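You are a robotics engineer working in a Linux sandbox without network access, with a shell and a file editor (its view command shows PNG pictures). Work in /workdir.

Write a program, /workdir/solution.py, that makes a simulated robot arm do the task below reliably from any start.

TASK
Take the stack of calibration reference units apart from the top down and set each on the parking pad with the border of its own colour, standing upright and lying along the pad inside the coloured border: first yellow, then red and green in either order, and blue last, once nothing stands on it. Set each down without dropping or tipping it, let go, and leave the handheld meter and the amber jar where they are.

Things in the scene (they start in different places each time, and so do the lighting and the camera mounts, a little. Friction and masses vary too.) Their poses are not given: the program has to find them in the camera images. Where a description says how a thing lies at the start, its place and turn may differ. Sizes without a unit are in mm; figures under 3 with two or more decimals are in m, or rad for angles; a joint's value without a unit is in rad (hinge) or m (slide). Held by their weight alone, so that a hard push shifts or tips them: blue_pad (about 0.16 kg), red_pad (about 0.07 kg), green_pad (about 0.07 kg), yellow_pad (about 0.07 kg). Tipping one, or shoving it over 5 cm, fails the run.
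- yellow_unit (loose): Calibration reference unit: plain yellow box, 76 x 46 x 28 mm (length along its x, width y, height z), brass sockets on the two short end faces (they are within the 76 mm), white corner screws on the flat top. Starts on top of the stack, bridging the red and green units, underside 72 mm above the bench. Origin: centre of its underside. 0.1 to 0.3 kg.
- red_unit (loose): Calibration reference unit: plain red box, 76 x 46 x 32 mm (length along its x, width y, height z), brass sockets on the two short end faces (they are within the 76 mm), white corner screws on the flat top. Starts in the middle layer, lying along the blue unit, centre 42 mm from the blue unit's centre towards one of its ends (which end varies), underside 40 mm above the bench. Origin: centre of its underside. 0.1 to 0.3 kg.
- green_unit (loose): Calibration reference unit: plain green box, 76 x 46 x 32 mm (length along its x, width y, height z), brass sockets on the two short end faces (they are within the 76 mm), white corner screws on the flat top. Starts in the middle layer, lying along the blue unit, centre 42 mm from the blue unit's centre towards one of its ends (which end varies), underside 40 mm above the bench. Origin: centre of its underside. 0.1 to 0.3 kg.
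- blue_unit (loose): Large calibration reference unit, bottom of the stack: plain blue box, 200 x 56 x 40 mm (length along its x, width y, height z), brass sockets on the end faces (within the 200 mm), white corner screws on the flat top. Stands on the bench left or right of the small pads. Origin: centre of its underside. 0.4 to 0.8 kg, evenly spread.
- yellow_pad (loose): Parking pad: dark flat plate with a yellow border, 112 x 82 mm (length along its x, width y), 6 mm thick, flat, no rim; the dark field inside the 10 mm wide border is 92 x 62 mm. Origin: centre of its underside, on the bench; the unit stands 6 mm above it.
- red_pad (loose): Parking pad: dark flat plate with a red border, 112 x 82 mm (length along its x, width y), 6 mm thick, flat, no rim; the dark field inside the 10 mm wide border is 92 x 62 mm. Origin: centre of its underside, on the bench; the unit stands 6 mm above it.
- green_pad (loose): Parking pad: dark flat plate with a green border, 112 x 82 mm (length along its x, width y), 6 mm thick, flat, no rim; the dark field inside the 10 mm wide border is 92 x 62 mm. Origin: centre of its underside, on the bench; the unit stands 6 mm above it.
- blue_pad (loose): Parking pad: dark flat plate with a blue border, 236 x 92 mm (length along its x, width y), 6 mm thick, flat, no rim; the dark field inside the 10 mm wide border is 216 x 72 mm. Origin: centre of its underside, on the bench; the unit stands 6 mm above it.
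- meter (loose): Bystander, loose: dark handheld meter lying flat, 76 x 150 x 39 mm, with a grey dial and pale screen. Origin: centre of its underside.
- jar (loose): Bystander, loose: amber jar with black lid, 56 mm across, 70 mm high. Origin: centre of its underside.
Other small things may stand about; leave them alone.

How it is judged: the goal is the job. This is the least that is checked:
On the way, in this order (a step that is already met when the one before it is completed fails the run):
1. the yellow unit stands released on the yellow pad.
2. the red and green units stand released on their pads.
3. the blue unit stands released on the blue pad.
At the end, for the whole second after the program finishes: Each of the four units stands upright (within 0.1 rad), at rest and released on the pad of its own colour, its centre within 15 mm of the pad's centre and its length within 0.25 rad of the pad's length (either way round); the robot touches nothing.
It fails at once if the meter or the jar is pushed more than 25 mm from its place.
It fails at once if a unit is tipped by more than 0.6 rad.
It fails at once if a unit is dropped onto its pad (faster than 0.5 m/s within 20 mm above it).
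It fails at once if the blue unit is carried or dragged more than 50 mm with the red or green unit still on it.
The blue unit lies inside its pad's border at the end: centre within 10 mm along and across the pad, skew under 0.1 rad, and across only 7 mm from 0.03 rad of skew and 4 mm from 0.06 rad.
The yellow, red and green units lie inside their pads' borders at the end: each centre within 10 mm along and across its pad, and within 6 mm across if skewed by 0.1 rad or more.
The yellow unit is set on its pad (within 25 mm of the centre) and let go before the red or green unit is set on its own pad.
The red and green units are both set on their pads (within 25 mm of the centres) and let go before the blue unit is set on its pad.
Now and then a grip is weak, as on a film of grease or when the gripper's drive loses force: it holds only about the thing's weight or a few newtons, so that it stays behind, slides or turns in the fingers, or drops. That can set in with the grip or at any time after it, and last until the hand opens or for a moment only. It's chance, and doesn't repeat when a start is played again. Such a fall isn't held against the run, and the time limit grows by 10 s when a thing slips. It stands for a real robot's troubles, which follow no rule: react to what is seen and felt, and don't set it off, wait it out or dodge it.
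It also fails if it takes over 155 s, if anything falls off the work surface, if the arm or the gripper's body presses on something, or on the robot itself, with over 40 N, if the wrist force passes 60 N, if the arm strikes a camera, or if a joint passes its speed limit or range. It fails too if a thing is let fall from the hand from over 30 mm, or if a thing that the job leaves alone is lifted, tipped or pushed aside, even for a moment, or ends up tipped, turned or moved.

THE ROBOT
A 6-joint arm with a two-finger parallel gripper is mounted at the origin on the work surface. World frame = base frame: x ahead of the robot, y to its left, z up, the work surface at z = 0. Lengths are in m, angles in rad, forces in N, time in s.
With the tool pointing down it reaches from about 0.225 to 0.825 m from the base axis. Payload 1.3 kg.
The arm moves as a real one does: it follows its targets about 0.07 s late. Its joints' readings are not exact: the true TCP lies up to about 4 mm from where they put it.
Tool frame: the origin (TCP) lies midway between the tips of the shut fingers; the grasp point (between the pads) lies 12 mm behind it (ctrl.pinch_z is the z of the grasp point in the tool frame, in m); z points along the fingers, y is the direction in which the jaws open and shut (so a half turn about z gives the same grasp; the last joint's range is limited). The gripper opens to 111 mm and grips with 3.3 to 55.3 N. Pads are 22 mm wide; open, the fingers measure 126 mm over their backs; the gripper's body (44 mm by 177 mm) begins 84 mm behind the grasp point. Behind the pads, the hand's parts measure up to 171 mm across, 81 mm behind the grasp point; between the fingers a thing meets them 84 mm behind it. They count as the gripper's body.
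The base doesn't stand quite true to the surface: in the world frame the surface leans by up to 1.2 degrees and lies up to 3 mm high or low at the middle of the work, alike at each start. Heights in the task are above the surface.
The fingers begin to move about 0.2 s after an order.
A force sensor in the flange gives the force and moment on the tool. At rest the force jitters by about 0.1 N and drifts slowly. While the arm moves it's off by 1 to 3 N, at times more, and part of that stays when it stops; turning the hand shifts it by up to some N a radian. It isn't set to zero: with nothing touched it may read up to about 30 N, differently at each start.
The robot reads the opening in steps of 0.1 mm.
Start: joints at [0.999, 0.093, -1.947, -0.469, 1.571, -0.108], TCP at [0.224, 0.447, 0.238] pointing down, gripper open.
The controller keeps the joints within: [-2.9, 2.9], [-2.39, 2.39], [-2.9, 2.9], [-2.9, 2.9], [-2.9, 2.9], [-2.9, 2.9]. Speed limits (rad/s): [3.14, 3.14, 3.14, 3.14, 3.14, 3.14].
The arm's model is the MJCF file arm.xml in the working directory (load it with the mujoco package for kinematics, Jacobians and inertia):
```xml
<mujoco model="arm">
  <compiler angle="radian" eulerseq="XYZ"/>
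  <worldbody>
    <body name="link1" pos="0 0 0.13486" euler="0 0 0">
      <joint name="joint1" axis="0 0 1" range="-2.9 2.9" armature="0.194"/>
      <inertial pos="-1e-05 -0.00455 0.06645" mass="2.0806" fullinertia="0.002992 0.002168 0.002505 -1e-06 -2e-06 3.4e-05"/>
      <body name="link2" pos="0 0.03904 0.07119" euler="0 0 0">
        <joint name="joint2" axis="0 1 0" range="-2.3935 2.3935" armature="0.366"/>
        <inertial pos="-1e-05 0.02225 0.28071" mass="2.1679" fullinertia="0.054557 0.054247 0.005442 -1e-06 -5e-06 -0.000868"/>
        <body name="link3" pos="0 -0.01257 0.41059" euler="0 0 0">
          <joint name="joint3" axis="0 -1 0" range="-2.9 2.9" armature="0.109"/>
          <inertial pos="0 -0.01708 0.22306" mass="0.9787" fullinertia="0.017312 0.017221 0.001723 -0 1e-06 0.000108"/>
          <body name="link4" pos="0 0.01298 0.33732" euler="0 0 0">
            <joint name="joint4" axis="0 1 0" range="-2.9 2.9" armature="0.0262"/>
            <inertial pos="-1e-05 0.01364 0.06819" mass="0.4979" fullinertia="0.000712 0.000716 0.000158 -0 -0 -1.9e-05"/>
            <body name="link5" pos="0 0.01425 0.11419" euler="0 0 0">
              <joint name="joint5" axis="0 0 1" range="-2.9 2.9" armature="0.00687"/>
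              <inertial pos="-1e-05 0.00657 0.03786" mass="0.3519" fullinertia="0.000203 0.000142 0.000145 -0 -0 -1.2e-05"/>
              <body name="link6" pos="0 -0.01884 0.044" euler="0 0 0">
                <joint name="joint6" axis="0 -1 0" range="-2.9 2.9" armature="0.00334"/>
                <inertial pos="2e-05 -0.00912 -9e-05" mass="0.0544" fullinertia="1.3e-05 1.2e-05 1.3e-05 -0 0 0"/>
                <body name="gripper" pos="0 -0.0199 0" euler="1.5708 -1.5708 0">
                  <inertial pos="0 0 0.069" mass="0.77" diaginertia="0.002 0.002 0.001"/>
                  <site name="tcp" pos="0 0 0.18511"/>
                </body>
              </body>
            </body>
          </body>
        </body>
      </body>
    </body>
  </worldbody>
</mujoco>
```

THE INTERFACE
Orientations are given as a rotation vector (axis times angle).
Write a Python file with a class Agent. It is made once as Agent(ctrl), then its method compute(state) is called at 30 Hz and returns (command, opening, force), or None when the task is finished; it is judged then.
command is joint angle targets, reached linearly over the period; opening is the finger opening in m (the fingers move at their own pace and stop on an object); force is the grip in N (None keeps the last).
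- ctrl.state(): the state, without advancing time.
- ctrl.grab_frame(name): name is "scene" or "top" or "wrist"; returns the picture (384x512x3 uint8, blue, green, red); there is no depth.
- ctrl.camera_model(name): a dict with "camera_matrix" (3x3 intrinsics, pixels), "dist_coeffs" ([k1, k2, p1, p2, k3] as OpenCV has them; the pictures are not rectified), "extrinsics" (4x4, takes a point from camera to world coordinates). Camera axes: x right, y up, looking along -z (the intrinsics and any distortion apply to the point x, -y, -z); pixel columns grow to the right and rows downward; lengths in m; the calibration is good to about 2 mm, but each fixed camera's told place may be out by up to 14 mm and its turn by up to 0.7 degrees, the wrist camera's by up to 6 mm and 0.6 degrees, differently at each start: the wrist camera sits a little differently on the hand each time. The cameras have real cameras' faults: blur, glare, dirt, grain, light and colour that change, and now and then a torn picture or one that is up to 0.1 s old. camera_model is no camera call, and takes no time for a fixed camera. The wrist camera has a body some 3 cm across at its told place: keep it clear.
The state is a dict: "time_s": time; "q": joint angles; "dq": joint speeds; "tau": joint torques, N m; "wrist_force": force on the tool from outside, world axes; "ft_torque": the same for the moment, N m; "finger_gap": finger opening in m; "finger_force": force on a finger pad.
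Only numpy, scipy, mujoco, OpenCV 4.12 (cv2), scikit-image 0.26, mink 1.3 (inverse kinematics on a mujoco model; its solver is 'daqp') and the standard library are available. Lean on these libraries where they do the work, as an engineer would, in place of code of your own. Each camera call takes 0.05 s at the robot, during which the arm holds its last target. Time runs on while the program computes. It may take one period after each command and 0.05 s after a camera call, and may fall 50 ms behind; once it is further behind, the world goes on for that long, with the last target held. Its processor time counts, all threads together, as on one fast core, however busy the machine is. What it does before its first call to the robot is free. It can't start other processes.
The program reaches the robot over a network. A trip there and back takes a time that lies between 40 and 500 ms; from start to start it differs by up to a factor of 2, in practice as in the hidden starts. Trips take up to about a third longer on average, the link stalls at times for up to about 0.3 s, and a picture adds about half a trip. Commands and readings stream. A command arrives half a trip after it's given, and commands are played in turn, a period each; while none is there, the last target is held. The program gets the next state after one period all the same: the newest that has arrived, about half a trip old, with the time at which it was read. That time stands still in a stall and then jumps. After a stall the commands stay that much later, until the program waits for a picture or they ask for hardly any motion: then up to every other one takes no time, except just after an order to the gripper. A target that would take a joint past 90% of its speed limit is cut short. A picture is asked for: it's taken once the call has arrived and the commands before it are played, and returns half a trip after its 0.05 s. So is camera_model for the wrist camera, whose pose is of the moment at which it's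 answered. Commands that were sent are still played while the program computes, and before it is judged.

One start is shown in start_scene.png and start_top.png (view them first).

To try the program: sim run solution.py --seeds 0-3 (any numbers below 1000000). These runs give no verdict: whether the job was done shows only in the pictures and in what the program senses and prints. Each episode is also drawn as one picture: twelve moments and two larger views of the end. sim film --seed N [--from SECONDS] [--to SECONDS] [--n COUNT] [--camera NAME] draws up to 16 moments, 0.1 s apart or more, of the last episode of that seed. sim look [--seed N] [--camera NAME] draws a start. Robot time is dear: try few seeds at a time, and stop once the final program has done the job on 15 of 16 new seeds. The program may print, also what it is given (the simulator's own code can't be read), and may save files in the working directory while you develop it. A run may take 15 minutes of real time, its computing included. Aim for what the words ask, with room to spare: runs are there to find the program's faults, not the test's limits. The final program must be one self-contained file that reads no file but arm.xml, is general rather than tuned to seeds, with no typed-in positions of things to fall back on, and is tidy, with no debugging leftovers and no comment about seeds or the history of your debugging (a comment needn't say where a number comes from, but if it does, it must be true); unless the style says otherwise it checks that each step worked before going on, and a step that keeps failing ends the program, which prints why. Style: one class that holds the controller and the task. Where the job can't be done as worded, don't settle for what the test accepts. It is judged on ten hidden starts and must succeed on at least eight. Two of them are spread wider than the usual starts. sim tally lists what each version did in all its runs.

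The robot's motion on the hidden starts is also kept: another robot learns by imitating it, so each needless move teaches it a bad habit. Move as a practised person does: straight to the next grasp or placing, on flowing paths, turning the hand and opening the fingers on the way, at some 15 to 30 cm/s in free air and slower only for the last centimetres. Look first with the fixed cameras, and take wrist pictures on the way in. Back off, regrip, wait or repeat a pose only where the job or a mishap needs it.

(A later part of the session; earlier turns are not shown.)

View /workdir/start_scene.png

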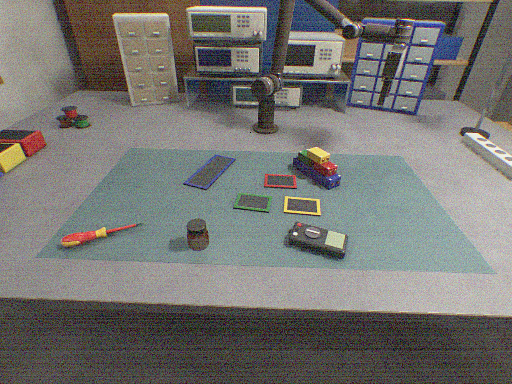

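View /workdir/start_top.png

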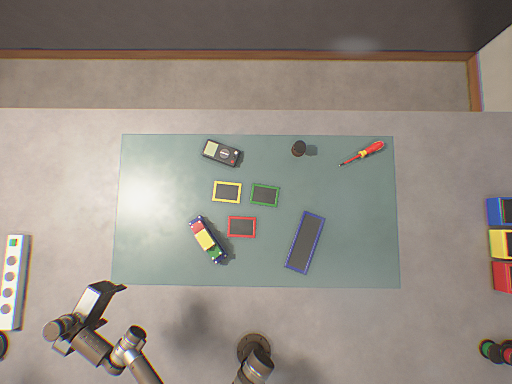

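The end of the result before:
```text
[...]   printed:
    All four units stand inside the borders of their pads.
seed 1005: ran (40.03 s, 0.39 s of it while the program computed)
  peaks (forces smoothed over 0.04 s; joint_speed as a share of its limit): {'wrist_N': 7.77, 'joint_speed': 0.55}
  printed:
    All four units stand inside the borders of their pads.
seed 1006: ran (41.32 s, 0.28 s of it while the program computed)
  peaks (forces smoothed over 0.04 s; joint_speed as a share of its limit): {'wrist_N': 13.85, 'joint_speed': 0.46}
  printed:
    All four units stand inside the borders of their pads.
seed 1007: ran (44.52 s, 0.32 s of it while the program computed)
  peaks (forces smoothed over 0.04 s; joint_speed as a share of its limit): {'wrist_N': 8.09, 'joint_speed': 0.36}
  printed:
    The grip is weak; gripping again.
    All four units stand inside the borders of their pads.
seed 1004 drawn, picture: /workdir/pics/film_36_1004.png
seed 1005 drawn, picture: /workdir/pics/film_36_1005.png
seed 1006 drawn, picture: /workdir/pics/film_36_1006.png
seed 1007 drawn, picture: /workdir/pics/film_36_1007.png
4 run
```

```bash
cd /workdir && md5sum solution.py && sim run solution.py --seeds 1008-1011 2>&1 | tail -60
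```

```bash
cd /workdir && cat solution.py
```

```text
7bf94a73ac732e4dfbff5d79756278fd  solution.py
seed 1008: ran (39.08 s, 0.67 s of it while the program computed)
  peaks (forces smoothed over 0.04 s; joint_speed as a share of its limit): {'wrist_N': 8.4, 'joint_speed': 0.58}
  printed:
    All four units stand inside the borders of their pads.
seed 1009: ran (40.56 s, 0.35 s of it while the program computed)
  peaks (forces smoothed over 0.04 s; joint_speed as a share of its limit): {'wrist_N': 10.12, 'joint_speed': 0.44}
  printed:
    All four units stand inside the borders of their pads.
seed 1010: ran (40.63 s, 0.24 s of it while the program computed)
  peaks (forces smoothed over 0.04 s; joint_speed as a share of its limit): {'wrist_N': 13.47, 'joint_speed': 0.36}
  printed:
    All four units stand inside the borders of their pads.
seed 1011: ran (45.41 s, 0.49 s of it while the program computed)
  peaks (forces smoothed over 0.04 s; joint_speed as a share of its limit): {'wrist_N': 7.6, 'joint_speed': 0.4}
  printed:
    All four units stand inside the borders of their pads.
seed 1008 drawn, picture: /workdir/pics/film_40_1008.png
seed 1009 drawn, picture: /workdir/pics/film_40_1009.png
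seed 1010 drawn, picture: /workdir/pics/film_40_1010.png
seed 1011 drawn, picture: /workdir/pics/film_40_1011.png
4 run
```

```text
"""Take the stack of reference units apart and park each unit on its own pad.

Seeing: cameras, bench, hand, pads and units form a tree of frames with one joint
Gaussian uncertainty. The fixed cameras find the things; every picture refines the whole
tree by matching the things' predicted outlines to colour edges (an iterated Kalman
update). The fingers are outlined too, which calibrates the wrist camera.

Moving: the task is a generator that lays down straight legs, one point per period.
A sliding window smooths them into flowing paths, and mink turns them into joint targets.
"""
from collections import Counter, deque, namedtuple
from itertools import product

import cv2
import mink
import mujoco
import numpy as np
from scipy.spatial.transform import Rotation

# The things, in m. A unit's frame is at its centre, a pad's at the centre of its top face.
UNIT_SIZE = {"yellow": np.array([0.076, 0.046, 0.028]), "red": np.array([0.076, 0.046, 0.032]),
             "green": np.array([0.076, 0.046, 0.032]), "blue": np.array([0.200, 0.056, 0.040])}
PAD_SIZE = {"yellow_pad": (0.112, 0.082), "red_pad": (0.112, 0.082),
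            "green_pad": (0.112, 0.082), "blue_pad": (0.236, 0.092)}
PAD_HEIGHT, BORDER, STACK_HEIGHT = 0.006, 0.010, 0.100
SOCKET = 0.003            # how far the brass sockets stand out of an end face
ROUNDING = 0.002          # radius of a unit's edges
SCREW_RADIUS, SCREW_INSET = 0.004, np.array([0.0058, 0.006, 0])
CORNERS = np.array(list(product((-1, 1), repeat=3)))

# Seeing
FIXED_CAMERAS = ("top", "scene")
FRAMES = ["bench", *FIXED_CAMERAS, "hand", "wrist", "fingers", "stack", *PAD_SIZE, *UNIT_SIZE]
CELL = 0.004              # grid of the plan view in which things are first searched for
GRID = np.stack(np.meshgrid(np.arange(50, 220) * CELL, np.arange(-150, 150) * CELL, indexing="ij"), -1)
GAMMA = 2.2               # blur acts on linear light, so edges are located there
FIT_ERROR = (0.0004, 0.0004, 0.001, 0.01, 0.01, 0.005)    # how far one fit may be off as a whole
SEAT_SPREAD = (0.004, 0.0005, 0.004, 0.005, 0.08, 0.005)  # the jaws fix only three of a unit's freedoms
Fit = namedtuple("Fit", "share count pose cov")           # share of count outline points that match

# Moving
RATE = 30
FREE_SPEED, VERTICAL_SPEED, CLOSE_SPEED, WARY_SPEED, TOUCH_SPEED = 0.28, 0.17, 0.11, 0.04, 0.01   # m/s
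TURN_SPEED = 1.3          # rad/s
SMOOTHING = 17            # periods over which the legs of a path are blended
CLEAR_HEIGHT = 0.10       # hand and load travel this high: over the jar and the rest of the stack
LOOK_HEIGHT = 0.035       # a unit is this far above its pad for the last picture
TIP_CLEARANCE = 0.008     # fingertips stay this far above a unit's underside
FINGER_HALF_WIDTH = 0.011
JAW_SLACK = 0.026         # the jaws open this much wider than the unit
MAX_OPENING = 0.111
MAX_WRIST_TURN = 2.3      # rad from straight ahead
MAX_TRIES = 6             # per unit
DOWN = np.diag([1.0, -1.0, -1.0, 1.0])


def frame(position=(0, 0, 0), angles=(0, 0, 0)):
    """Homogeneous transform from a position and yaw, pitch, roll."""
    matrix = np.eye(4)
    matrix[:3, :3] = Rotation.from_euler("ZYX", angles).as_matrix()
    matrix[:3, 3] = position
    return matrix


def as_point(matrix):
    """The inverse of frame, as one vector."""
    return np.r_[matrix[:3, 3], Rotation.from_matrix(matrix[:3, :3]).as_euler("ZYX")]


def hand_pose(point):
    """The tool frame for a point of a path: x, y, z, and the yaw, pitch and roll from pointing down."""
    return frame(point[:3], point[3:]) @ DOWN


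def nudge(twist):
    """Homogeneous transform from a small shift and a rotation vector."""
    matrix = np.eye(4)
    matrix[:3, :3] = cv2.Rodrigues(twist[3:])[0]
    matrix[:3, 3] = twist[:3]
    return matrix


def apply(matrix, points):
    return points @ matrix[:3, :3].T + matrix[:3, 3]


def raised(point, height):
    return point + (0, 0, height, 0, 0, 0)


def upright(pose):
    return pose[2, 2] > 0.7


def leaning(pose):
    """Whether a box lies on none of its faces."""
    return abs(pose[2, :3]).max() < 0.98


def wrap(angle):
    return (angle + np.pi) % (2 * np.pi) - np.pi


def project(lens, points):
    """Pixels of points given in camera axes, and the pixels' derivatives by those points."""
    flip = np.array([1.0, -1.0, -1.0])
    pixels, jacobian = cv2.projectPoints(points.reshape(-1, 3) * flip, np.zeros(3), np.zeros(3),
                                         lens["camera_matrix"], lens["dist_coeffs"])
    return pixels.reshape(*points.shape[:-1], 2), jacobian[:, 3:6].reshape(-1, 2, 3) * flip


def sample(image, pixels):
    return cv2.remap(image, pixels.astype(np.float32), None, cv2.INTER_LINEAR, borderMode=cv2.BORDER_REPLICATE)


def tint(image, name):
    """How strongly each pixel shows the named thing's colour, whatever the brightness."""
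    b, g, r = cv2.split(image)
    brightness = (b + g + r) / 3 + 20
    if name == "fingers":
        return -np.log(brightness)
    if name.startswith("yellow"):
        excess = np.minimum(r, g) - b - 0.5 * np.abs(r - g)
    elif name.startswith("red"):
        excess = r - g - np.abs(g - b)
    elif name.startswith("green"):
        excess = g - np.maximum(r, b)
    else:
        excess = b - g - 0.5 * np.abs(g - r)
    return np.clip(excess / brightness, 0, 0.6)


def templates(length, width, hollow):
    """Zero-mean plan-view filters for a coloured rectangle or border, by heading."""
    reach = int(np.hypot(length, width) / 2 / CELL) + 5
    u, v = np.mgrid[-reach:reach + 1, -reach:reach + 1] * CELL
    bank = {}
    for yaw in np.linspace(0, np.pi, 36 if length > 0.15 else 18, endpoint=False):
        along, across = u * np.cos(yaw) + v * np.sin(yaw), v * np.cos(yaw) - u * np.sin(yaw)
        outside = np.maximum(abs(along) - length / 2, abs(across) - width / 2)
        if hollow:
            outside = np.maximum(outside, -outside - BORDER)
        colour = np.clip(0.5 - outside / CELL, 0, 1)
        rest = (outside > CELL / 2) & (outside < 3.5 * CELL)
        bank[yaw] = (colour / colour.sum() - rest / rest.sum()).astype(np.float32)
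    return bank


def body_half(unit):
    """Half sizes of a unit's coloured body."""
    return UNIT_SIZE[unit] / 2 - (SOCKET, 0, 0)


def edge_points(start, end, inside):
    """Outline rows along an edge: a point, the next point on, and a point on the coloured side."""
    length = np.linalg.norm(end - start)
    points = start + np.linspace(0.15, 0.85, int(np.clip(length / 0.005, 4, 16)))[:, None] * (end - start)
    return np.stack([points, points + (end - start) / length * 0.001, np.broadcast_to(inside, points.shape)], 1)


def unit_outline(half, eye, screws):
    """Silhouette of a rounded box seen from eye, and the rims of its screws if they face that way."""
    core, rows = half - ROUNDING, []
    for axis, first, second in product(range(3), (-1, 1), (-1, 1)):
        i, j = (axis + 1) % 3, (axis + 2) % 3
        if (first * eye[i] > half[i]) != (second * eye[j] > half[j]):
            middle, span = np.zeros(3), np.eye(3)[axis] * core[axis]
            middle[[i, j]] = first * core[i], second * core[j]
            outward = np.cross(span, eye - middle)
            middle += outward * np.sign(outward @ middle) * ROUNDING / np.linalg.norm(outward)
            rows.append(edge_points(middle - span, middle + span, np.zeros(3)))
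    if screws and eye[2] - half[2] > 0.3 * np.linalg.norm(eye):
        turns = np.arange(8) * np.pi / 4
        radial, tangent = (np.c_[np.cos(angles), np.sin(angles), 0 * angles] for angles in (turns, turns + np.pi / 2))
        for centre in CORNERS[CORNERS[:, 2] > 0] * (half - SCREW_INSET):
            rim = centre + SCREW_RADIUS * radial
            rows.append(np.stack([rim, rim + 0.001 * tangent, rim + 0.001 * radial], 1))
    return rows


def border_outline(length, width):
    """Outer and inner edges of a pad's border."""
    signs = np.array([[1, 1, 0], [-1, 1, 0], [-1, -1, 0], [1, -1, 0]])
    outer, middle, inner = (signs * (length / 2 - inset, width / 2 - inset, 0) for inset in (0, BORDER / 2, BORDER))
    return [edge_points(ring[i - 1], ring[i], (middle[i - 1] + middle[i]) / 2)
            for ring in (outer, inner) for i in range(4)]


def finger_outline(gap):
    """Edges of the fingers that the wrist camera sees against the bench, in the tool frame."""
    edges = np.array([[(11, 6, 0), (11, 2, 0)], [(11, 0, -1), (-11, 0, -1)],
                      [(-11, 0, -1), (-9.7, 0, -40)], [(7.3, 13, -60), (11, 6.3, 0)]]) / 1000
    inside = np.array([0, 0.003, -0.02])
    return [edge_points(*((point + (0, gap / 2, 0)) * (1, side, 1) for point in (start, end, inside)))
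            for side in (-1, 1) for start, end in edges]


def hand_boxes(least_gap, most_gap):
    """Centres and half sizes, in the tool frame, of boxes round both fingers and the gripper's body."""
    finger = np.array([0.013, (most_gap - least_gap) / 4 + 0.007, 0.048])
    return [*((np.array([0, side * ((least_gap + most_gap) / 4 + 0.006), -0.047]), finger) for side in (-1, 1)),
            (np.array([0, 0, -0.125]), np.array([0.022, 0.09, 0.03]))]


def crosses_box(eye, points, half):
    """Which lines from eye to points pass through a box centred on the origin."""
    rays = points - eye + 1e-12
    near, far = (-half - eye) / rays, (half - eye) / rays
    enter, leave = np.minimum(near, far).max(1), np.maximum(near, far).min(1)
    return (enter < leave) & (enter < 1) & (leave > 0)


def best_shift(colour, pixels, normals, spread):
    """The shift of an outline, plausible under the covariance spread, that lays it best on colour edges."""
    reach = int(min(35, 1.8 * np.sqrt(spread.diagonal().max())))
    shifts = 2 * np.mgrid[-reach:reach + 1, -reach:reach + 1].reshape(2, -1).T
    moved = pixels[::2] + shifts[:, None]
    contrast = sample(colour, moved - 2.5 * normals[::2]) - sample(colour, moved + 2.5 * normals[::2])
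    penalty = 0.002 * np.sum(shifts @ np.linalg.inv(spread) * shifts, 1)
    return shifts[np.argmax(np.clip(contrast, -0.25, 0.25).mean(1) - penalty)]


def find_edges(image, colour, pixels, normals, reach, span):
    """Along each normal, the pixel at which the thing's colour ends, and whether there is one."""
    steps = np.arange(-reach - span, reach + span + 0.1, 0.25)
    lines = pixels[:, None] + steps[:, None] * normals[:, None]
    half = round(span / 0.25)
    tints, light = sample(colour, lines), sample(image, lines) ** GAMMA
    fall = tints[:, :-2 * half] - tints[:, 2 * half:]
    change = np.linalg.norm(light[:, :-2 * half] - light[:, 2 * half:], axis=2)
    best = np.argmax(fall * change, axis=1)
    rows = np.arange(len(best))
    return lines[rows, best + half], (fall[rows, best] > 0.03) & (best > 0) & (best < fall.shape[1] - 1)


def overlap(corners, hull):
    """Intersection over union of the hull of some pixels with another convex polygon."""
    shape = cv2.convexHull(corners.astype(np.float32))
    common = cv2.intersectConvexConvex(shape, hull)[0]
    return common / (cv2.contourArea(shape) + cv2.contourArea(hull) - common)


class Agent:
    def __init__(self, ctrl):
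        cv2.setNumThreads(1)
        self.ctrl = ctrl
        model = mujoco.MjModel.from_xml_path("arm.xml")
        self.arm, self.probe = mink.Configuration(model), mink.Configuration(model)
        self.tcp_task = mink.FrameTask("tcp", "site", position_cost=1.0, orientation_cost=1.0)
        self.limits = [mink.ConfigurationLimit(model)]
        self.window = np.hanning(SMOOTHING + 2)[1:-1]
        self.window /= self.window.sum()
        self.banks = {pad: templates(*size, hollow=True) for pad, size in PAD_SIZE.items()}
        self.banks["yellow"] = templates(*UNIT_SIZE["yellow"][:2], hollow=False)
        # The ways a fallen unit may lie, at any heading: flat, on its side or on end; first level, then leaning.
        leans = [lean for angle in (-0.7, -0.35, 0.35, 0.7) for lean in ((angle, 0), (0, angle))]
        self.lies = [np.array([frame(angles=(yaw, *lean)) @ frame(angles=face)
                               for yaw in np.arange(24) * np.pi / 24 for lean in choice])
                     for choice in ([(0, 0)], leans) for face in ((0, 0, 0), (0, 0, np.pi / 2), (0, np.pi / 2, 0))]

        self.lens = {camera: ctrl.camera_model(camera) for camera in (*FIXED_CAMERAS, "wrist")}
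        self.state = ctrl.state()
        self.told_hand = self.tcp()                           # by the joint readings, at the last wrist picture
        self.picture_gaps = [self.state["finger_gap"]] * 2    # least and most finger gap in that picture
        self.pose, self.parent = dict.fromkeys(FRAMES, np.eye(4)), dict.fromkeys(FRAMES, "bench")
        self.cov = np.zeros((6 * len(FRAMES),) * 2)
        self.define("bench", "world", np.eye(4), (0, 0, 0.003, 0.012, 0.012, 0))
        for camera in FIXED_CAMERAS:
            self.define(camera, "world", self.lens[camera]["extrinsics"], (0.008,) * 3 + (0.007,) * 3)
        self.define("hand", "world", self.told_hand, np.zeros(6))
        self.define("wrist", "hand", np.linalg.inv(self.told_hand) @ self.lens["wrist"]["extrinsics"],
                    (0.003,) * 3 + (0.005,) * 3)
        self.define("fingers", "hand", np.eye(4), np.zeros(6))

        self.arm.update(self.state["q"])
        self.trail = deque([as_point(self.told_hand @ DOWN)] * SMOOTHING, maxlen=SMOOTHING)
        self.forces = deque(maxlen=2)
        self.opening, self.grip = MAX_OPENING, 25.0
        self.grasp = None     # the hand's place on the unit that is being moved
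        self.width = None     # of the unit, between the jaws
        self.source = None    # the unit's pose on the bench when it was last seen there
        self.rest = None      # how it is to lie on its pad
        self.done = set()
        self.shaken = set()   # units that have fallen, or were near one that fell
        self.script = self.run()

    def compute(self, state):
        self.state = state
        self.forces.append(state["wrist_force"][2])
        try:
            next(self.script)
        except StopIteration:
            return None
        self.tcp_task.set_target(mink.SE3.from_matrix(hand_pose(self.smoothed())))
        for _ in range(2):
            step = mink.solve_ik(self.arm, [self.tcp_task], 1.0, "daqp", 1e-5, limits=self.limits)
            self.arm.integrate_inplace(step, 1.0)
        return self.arm.q, self.opening, self.grip

    # ---- The task ----

    def run(self):
        try:
            self.survey()
            yield from self.park_all()
            print("All four units stand inside the borders of their pads.")
        except RuntimeError as reason:
            print(f"Giving up: {reason}.")
        if self.trail[-1][2] < CLEAR_HEIGHT:
            yield from self.rise(CLEAR_HEIGHT)
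            yield from self.settle()

    def park_all(self):
        """Park the units from the top down; one that is knocked off its pad gets another turn."""
        tries = Counter()
        while len(self.done) < len(UNIT_SIZE):
< truncated lines 317-592 >
...self.pose[name][:3, :3].T) * spread
        self.cov[self.block(name), self.block(name)] += root @ root.T

    def chain(self, name):
        return [] if name == "world" else self.chain(self.parent[name]) + [name]

    def world(self, name):
        return np.eye(4) if name == "world" else self.world(self.parent[name]) @ self.pose[name]

    def relative(self, base, name):
        return np.linalg.inv(self.world(base)) @ self.world(name)

    def aim(self, name):
        """A frame's pose in the terms of the joint readings, as of the last wrist picture."""
        return self.told_hand @ self.relative("hand", name)

    # ---- Seeing ----

    def survey(self):
        """Find the stack and the pads with the fixed cameras, and the fingers with the wrist camera."""
        missing = ["yellow", *PAD_SIZE]
        for camera in FIXED_CAMERAS * 2:
            image = self.grab(camera)
            missing = [name for name in missing if not self.locate(image, camera, name)]
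            if not missing:
                break
        else:
            raise RuntimeError(f"the fixed cameras do not show {', '.join(missing)}")
        if not any(self.register(self.grab("wrist"), "wrist", "fingers") for _ in range(2)):
            print("The fingers are hard to see: starting with the wrist camera's told mount.")

    def grab(self, camera):
        gap_before = self.state["finger_gap"]
        image = self.ctrl.grab_frame(camera).astype(np.float32)
        self.state = self.ctrl.state()
        if camera == "wrist":
            self.told_hand, self.picture_gaps = self.tcp(), sorted([gap_before, self.state["finger_gap"]])
            self.define("hand", "world", self.told_hand, (0.002,) * 3 + (0.004,) * 3)
        return cv2.GaussianBlur(image, (0, 0), 0.9 if camera == "wrist" else 0.6)

    def look(self, *wanted):
        """Refine the wanted things from a wrist picture, then pads and shaken units. True if the wanted are seen."""
        for _ in range(2):
            image = self.grab("wrist")
            if all([self.register(image, "wrist", name, search=True) for name in wanted]):
                for name in (*PAD_SIZE, *sorted(self.shaken)):
                    if name not in wanted:
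                        in_view = name in self.shaken and len(self.outline("wrist", name)[0]) > 60
                        self.register(image, "wrist", name, search=in_view)
                return True
        return False

    def plan_view(self, image, camera, height):
        """The picture resampled on GRID, for things at one height above the bench."""
        coarse = cv2.resize(GRID, None, fx=0.2, fy=0.2)
        points = np.dstack([coarse, np.full(coarse.shape[:2], height)])
        pixels, _ = project(self.lens[camera], apply(self.relative(camera, "bench"), points))
        return sample(image, cv2.resize(pixels, GRID.shape[1::-1]))

    def locate(self, image, camera, name):
        """Find a pad, or the stack by its yellow unit: the best template match whose outline fits too."""
        is_pad = name in PAD_SIZE
        colour = tint(self.plan_view(image, camera, PAD_HEIGHT if is_pad else STACK_HEIGHT), name)
        yaws, kernels = zip(*self.banks[name].items())
        scores = np.array([cv2.filter2D(colour, -1, kernel, borderType=cv2.BORDER_CONSTANT) for kernel in kernels])
        pose, cov = self.pose, self.cov
        for _ in range(3):
            self.pose, self.cov = dict(pose), cov.copy()
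            turn, row, column = np.unravel_index(scores.argmax(), scores.shape)
            place = frame((*GRID[row, column], PAD_HEIGHT * is_pad), (yaws[turn], 0, 0))
            if is_pad:
                self.define(name, "bench", place, (0.04, 0.04, 0.0002, 0.001, 0.001, 0.2))
                found = self.register(image, camera, name, least=0.8)
            else:
                self.build_stack(image, camera, place)
                found = (self.register(image, camera, name, least=0.6)
                         and sum(self.register(image, camera, unit) for unit in ("red", "green", "blue")) >= 2)
            if found:
                return True
            scores[:, np.linalg.norm(GRID - GRID[row, column], axis=2) < 0.04] = 0
        self.pose, self.cov = pose, cov
        return False

    def build_stack(self, image, camera, place):
        """Set up the frames of the stack and its units at a place on the bench."""
        self.define("stack", "bench", place, (0.04, 0.04, 0, 0, 0, 0.2))
        # The red and green units show beyond the ends of the yellow one.
        patch = np.array(list(product((0.05, 0.06, 0.07), (-0.012, 0, 0.012), (0.072,))))
        votes = {}
        for end in (-1, 1):
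            pixels, _ = project(self.lens[camera], apply(self.relative(camera, "stack"), patch * (end, 1, 1)))
            colours = sample(image, pixels[None])
            votes[end] = (tint(colours, "red") - tint(colours, "green")).mean()
        red_along = 0.042 * max(votes, key=votes.get)
        layers = {"blue": (0, 0), "red": (red_along, 0.04), "green": (-red_along, 0.04), "yellow": (0, 0.072)}
        for unit, (along, underside) in layers.items():
            self.define(unit, "stack", frame((along, 0, underside + UNIT_SIZE[unit][2] / 2)),
                        (0.003, 0.003, 0.0003, 0.002, 0.002, 0.05))

    def guesses(self, image, name, pose, far):
        """Poses, each with its spread, to try for a thing that is not as expected: near a pose, or far too."""
        if name in PAD_SIZE:
            return [(pose @ frame(angles=(yaw, 0, 0)), (0.015, 0.015, 0.0002, 0.001, 0.001, 0.1))
                    for yaw in (0, -0.2, 0.2)]
        if self.parent[name] == "hand":
            pivot = frame((0, 0, self.ctrl.pinch_z))
            slips = product((0, 0.008, 0.016, 0.024), (0, -0.25, 0.25, -0.5, 0.5, -0.8, 0.8)) if far else [(0, 0)]
            return [(pivot @ frame((0, 0, slide), (0, turn, 0)) @ np.linalg.inv(pivot) @ pose, SEAT_SPREAD)
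                    for slide, turn in slips]
        lies = [frame(pose[:3, 3], (yaw, 0, 0)) @ frame(-pose[:3, 3]) @ pose for yaw in (0, -0.15, 0.15)]
        if far:
            lies += [self.relative(self.parent[name], "bench") @ lie for lie in self.fallen_poses(image, name)]
        level, aslant = (0.008, 0.008, 0.003, 0.05, 0.05, 0.15), (0.008, 0.008, 0.008, 0.15, 0.15, 0.15)
        return [(lie @ frame(angles=(0, 0, turn_over)), aslant if leaning(lie) else level)
                for lie in lies for turn_over in (0, np.pi)]

    def fallen_poses(self, image, unit):
        """For each way to lie and height of support, the poses that best match a blob of the unit's colour."""
        lens, camera = self.lens["wrist"], self.relative("bench", "wrist")
        colour = cv2.GaussianBlur(tint(image, unit), (0, 0), 1.0)
        side = int(1.7 * BORDER * lens["camera_matrix"][0, 0] / camera[2, 3])
        mask = cv2.morphologyEx(np.uint8(colour > 0.3 * colour.max()), cv2.MORPH_OPEN,
                                cv2.getStructuringElement(cv2.MORPH_ELLIPSE, (side, side)))
        contours, _ = cv2.findContours(mask, cv2.RETR_EXTERNAL, cv2.CHAIN_APPROX_SIMPLE)
        blobs = []
        for contour in sorted(contours, key=cv2.contourArea)[-3:]:
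            hull = cv2.convexHull(contour).astype(np.float32)
            middle = np.array([[cv2.minAreaRect(hull)[0]]])
            x, y = cv2.undistortPoints(middle, lens["camera_matrix"], lens["dist_coeffs"]).ravel()
            ray = camera[:3, :3] @ (x, -y, -1)
            if ray[2] < -0.2:
                blobs.append((hull, ray / ray[2]))
        for lies, support in product(self.lies, (PAD_HEIGHT / 2, 0.038, 0.072)):
            if leaning(lies[0]) and support > PAD_HEIGHT:
                continue
            ranked = []
            corners = CORNERS * body_half(unit) @ lies[:, :3, :3].transpose(0, 2, 1)
            for hull, ray in blobs:
                centres = camera[:3, 3] + np.outer(support + corners[..., 2].max(1) - camera[2, 3], ray)
                pixels, _ = project(lens, apply(np.linalg.inv(camera), corners + centres[:, None]))
                ranked += [(overlap(shape, hull), centre, lie) for shape, centre, lie in zip(pixels, centres, lies)]
            ranked.sort(key=lambda entry: -entry[0])
            for score, centre, lie in ranked[:3 if upright(lies[0]) else 1]:
                if score > 0.55:
                    yield frame(centre) @ lie

    def outline(self, camera, name):
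        """Points on the visible outline of a thing, in its own frame, and their outward picture normals."""
        view = self.relative(camera, name)
        if name in UNIT_SIZE:
            rows = unit_outline(body_half(name), np.linalg.inv(view)[:3, 3], screws=camera == "wrist")
        else:
            rows = finger_outline(self.picture_gaps[1]) if name == "fingers" else border_outline(*PAD_SIZE[name])
        if not rows:
            return np.zeros((0, 3)), np.zeros((0, 2))
        rows = np.concatenate(rows)
        seen = apply(view, rows)
        pixels, _ = project(self.lens[camera], seen)
        normals = (pixels[:, 1] - pixels[:, 0])[:, ::-1] * (1, -1)
        normals *= np.sign(np.sum(normals * (pixels[:, 0] - pixels[:, 2]), 1))[:, None]
        normals /= np.linalg.norm(normals, axis=1)[:, None] + 1e-12
        depth = -seen[:, 0, 2]
        keep = (depth > 0.05) & (np.linalg.norm(seen[:, 0, :2], axis=1) < depth)
        keep &= ((pixels[:, 0] > 6) & (pixels[:, 0] < (505, 377))).all(1)
        if name != "fingers" and keep.any():
            keep &= ~self.obscured(camera, name, seen[:, 0], rows[:, 2].any(1))
        return rows[keep, 0], normals[keep]

    def obscured(self, camera, name, points, inland):
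        """Which of a thing's points, given in camera axes, are hidden or blend into its own pad's border.

        Points marked inland lie within the thing's silhouette, where the background doesn't matter.
        """
        boxes = [(self.relative(unit, camera), body_half(unit) + (0.003, 0.002, -0.001))
                 for unit in UNIT_SIZE if unit != name]
        if camera == "wrist":
            boxes += [(frame(-centre) @ self.pose["wrist"], half) for centre, half in hand_boxes(*self.picture_gaps)]
        hidden = np.any([crosses_box(into[:3, 3], apply(into, points), half) for into, half in boxes], axis=0)
        if name in UNIT_SIZE:
            into = self.relative(name + "_pad", camera)
            rays = points @ into[:3, :3].T
            behind = into[:2, 3] - rays[:, :2] * into[2, 3] / rays[:, 2:]
            outside = (abs(behind) - np.array(PAD_SIZE[name + "_pad"]) / 2).max(1)
            hidden |= ~inland & (abs(outside + BORDER / 2) < BORDER / 2 + 0.002)
        return hidden

    def linearise(self, camera, name, points):
        """Pixels of a thing's points, and their derivatives by every frame's twist."""
        seen = apply(self.relative(camera, name), points)
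        pixels, by_point = project(self.lens[camera], seen)
        jacobian = np.zeros((len(points), 2, len(self.cov)))
        thing_side = set(self.chain(name))
        for link in thing_side ^ set(self.chain(camera)):
            pose = self.relative(camera, link)
            by_turn = np.cross((seen - pose[:3, 3])[:, None], by_point)
            both = np.concatenate([by_point @ pose[:3, :3], by_turn @ pose[:3, :3]], axis=2)
            jacobian[:, :, self.block(link)] = both if link in thing_side else -both
        return pixels, jacobian

    def fit(self, image, colour, camera, name):
        """Match a thing's outline to a picture, moving all frames as their uncertainty allows."""
        prior, twist = dict(self.pose), np.zeros(len(self.cov))
        noise, span, reaches = (1.5, 1.5, (6, 4, 3)) if camera == "wrist" else (1.2, 1.0, (3, 2, 2))
        for step, reach in enumerate(reaches):
            points, normals = self.outline(camera, name)
            if len(points) < 12:
                return Fit(0, 0, None, None)
            pixels, jacobian = self.linearise(camera, name, points)
            shift = 0
            if camera == "wrist" and step == 0:
                mean = jacobian.mean(0)
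                shift = best_shift(colour, pixels, normals, mean @ self.cov @ mean.T + 4 * np.eye(2))
            edges, found = find_edges(image, colour, pixels + shift, normals, reach, span)
            rows = np.einsum("ni,nij->nj", normals, jacobian)[found]
            gaps = np.sum((edges - pixels) * normals, 1)[found] + rows @ twist
            # The points share some of their error: in pose, and in how wide the colour spreads.
            shared = np.c_[rows[:, self.block(name)] * FIT_ERROR, np.full(len(gaps), 0.4)]
            cross, misfit = rows @ self.cov, np.zeros(len(gaps))
            for _ in range(3):
                variance = noise ** 2 * (1 + misfit ** 2)
                weight = np.linalg.inv(cross @ rows.T + shared @ shared.T + np.diag(variance))
                misfit = variance * (weight @ gaps)
            twist = cross.T @ weight @ gaps
            self.pose = {link: pose @ nudge(twist[self.block(link)]) for link, pose in prior.items()}
        cov = self.cov - cross.T @ weight @ cross
        return Fit(np.sum(abs(misfit) < 1.5) / len(points), len(points), self.pose, (cov + cov.T) / 2)

    def register(self, image, camera, name, search=False, least=0.45):
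        """Update the frames from a thing's outline, searching for it if it fits poorly. False if nothing fits."""
        loose_unit = name in UNIT_SIZE and self.parent[name] != "hand"

        def merit(fit):
            # Glare can hide edges, so a match says more than a miss. Unusual poses need more matches.
            points = (fit.share - 0.4 * (1 - fit.share)) * fit.count
            if loose_unit and fit.count:
                lie = fit.pose[name]
                raised_up = lie[2, 3] - abs(lie[2, :3]) @ UNIT_SIZE[name] / 2 > 2 * PAD_HEIGHT
                points -= 8 * sum((leaning(lie), raised_up, not upright(lie)))
            return points

        colour, pose, cov = tint(image, name), self.pose, self.cov
        best = self.fit(image, colour, camera, name)
        tumbled = loose_unit and not upright(pose[name])    # then it may just as well be the other way up
        best_merit, good = merit(best) + 10 * (not tumbled), best.share > least
        if search and (best.share < 0.65 or tumbled):
            around = pose[name]
            for far in (True, False):
                self.pose = pose
                for guess, spread in self.guesses(image, name, around, far):
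                    self.pose, self.cov = dict(pose), cov.copy()
                    self.define(name, self.parent[name], guess, spread)
                    fit = self.fit(image, colour, camera, name)
                    if fit.share > 0.6 and (merit(fit) > best_merit or not good):
                        best, best_merit, good, around = fit, merit(fit), True, fit.pose[name]
        self.pose, self.cov = (best.pose, best.cov) if good else (pose, cov)
        return good
```

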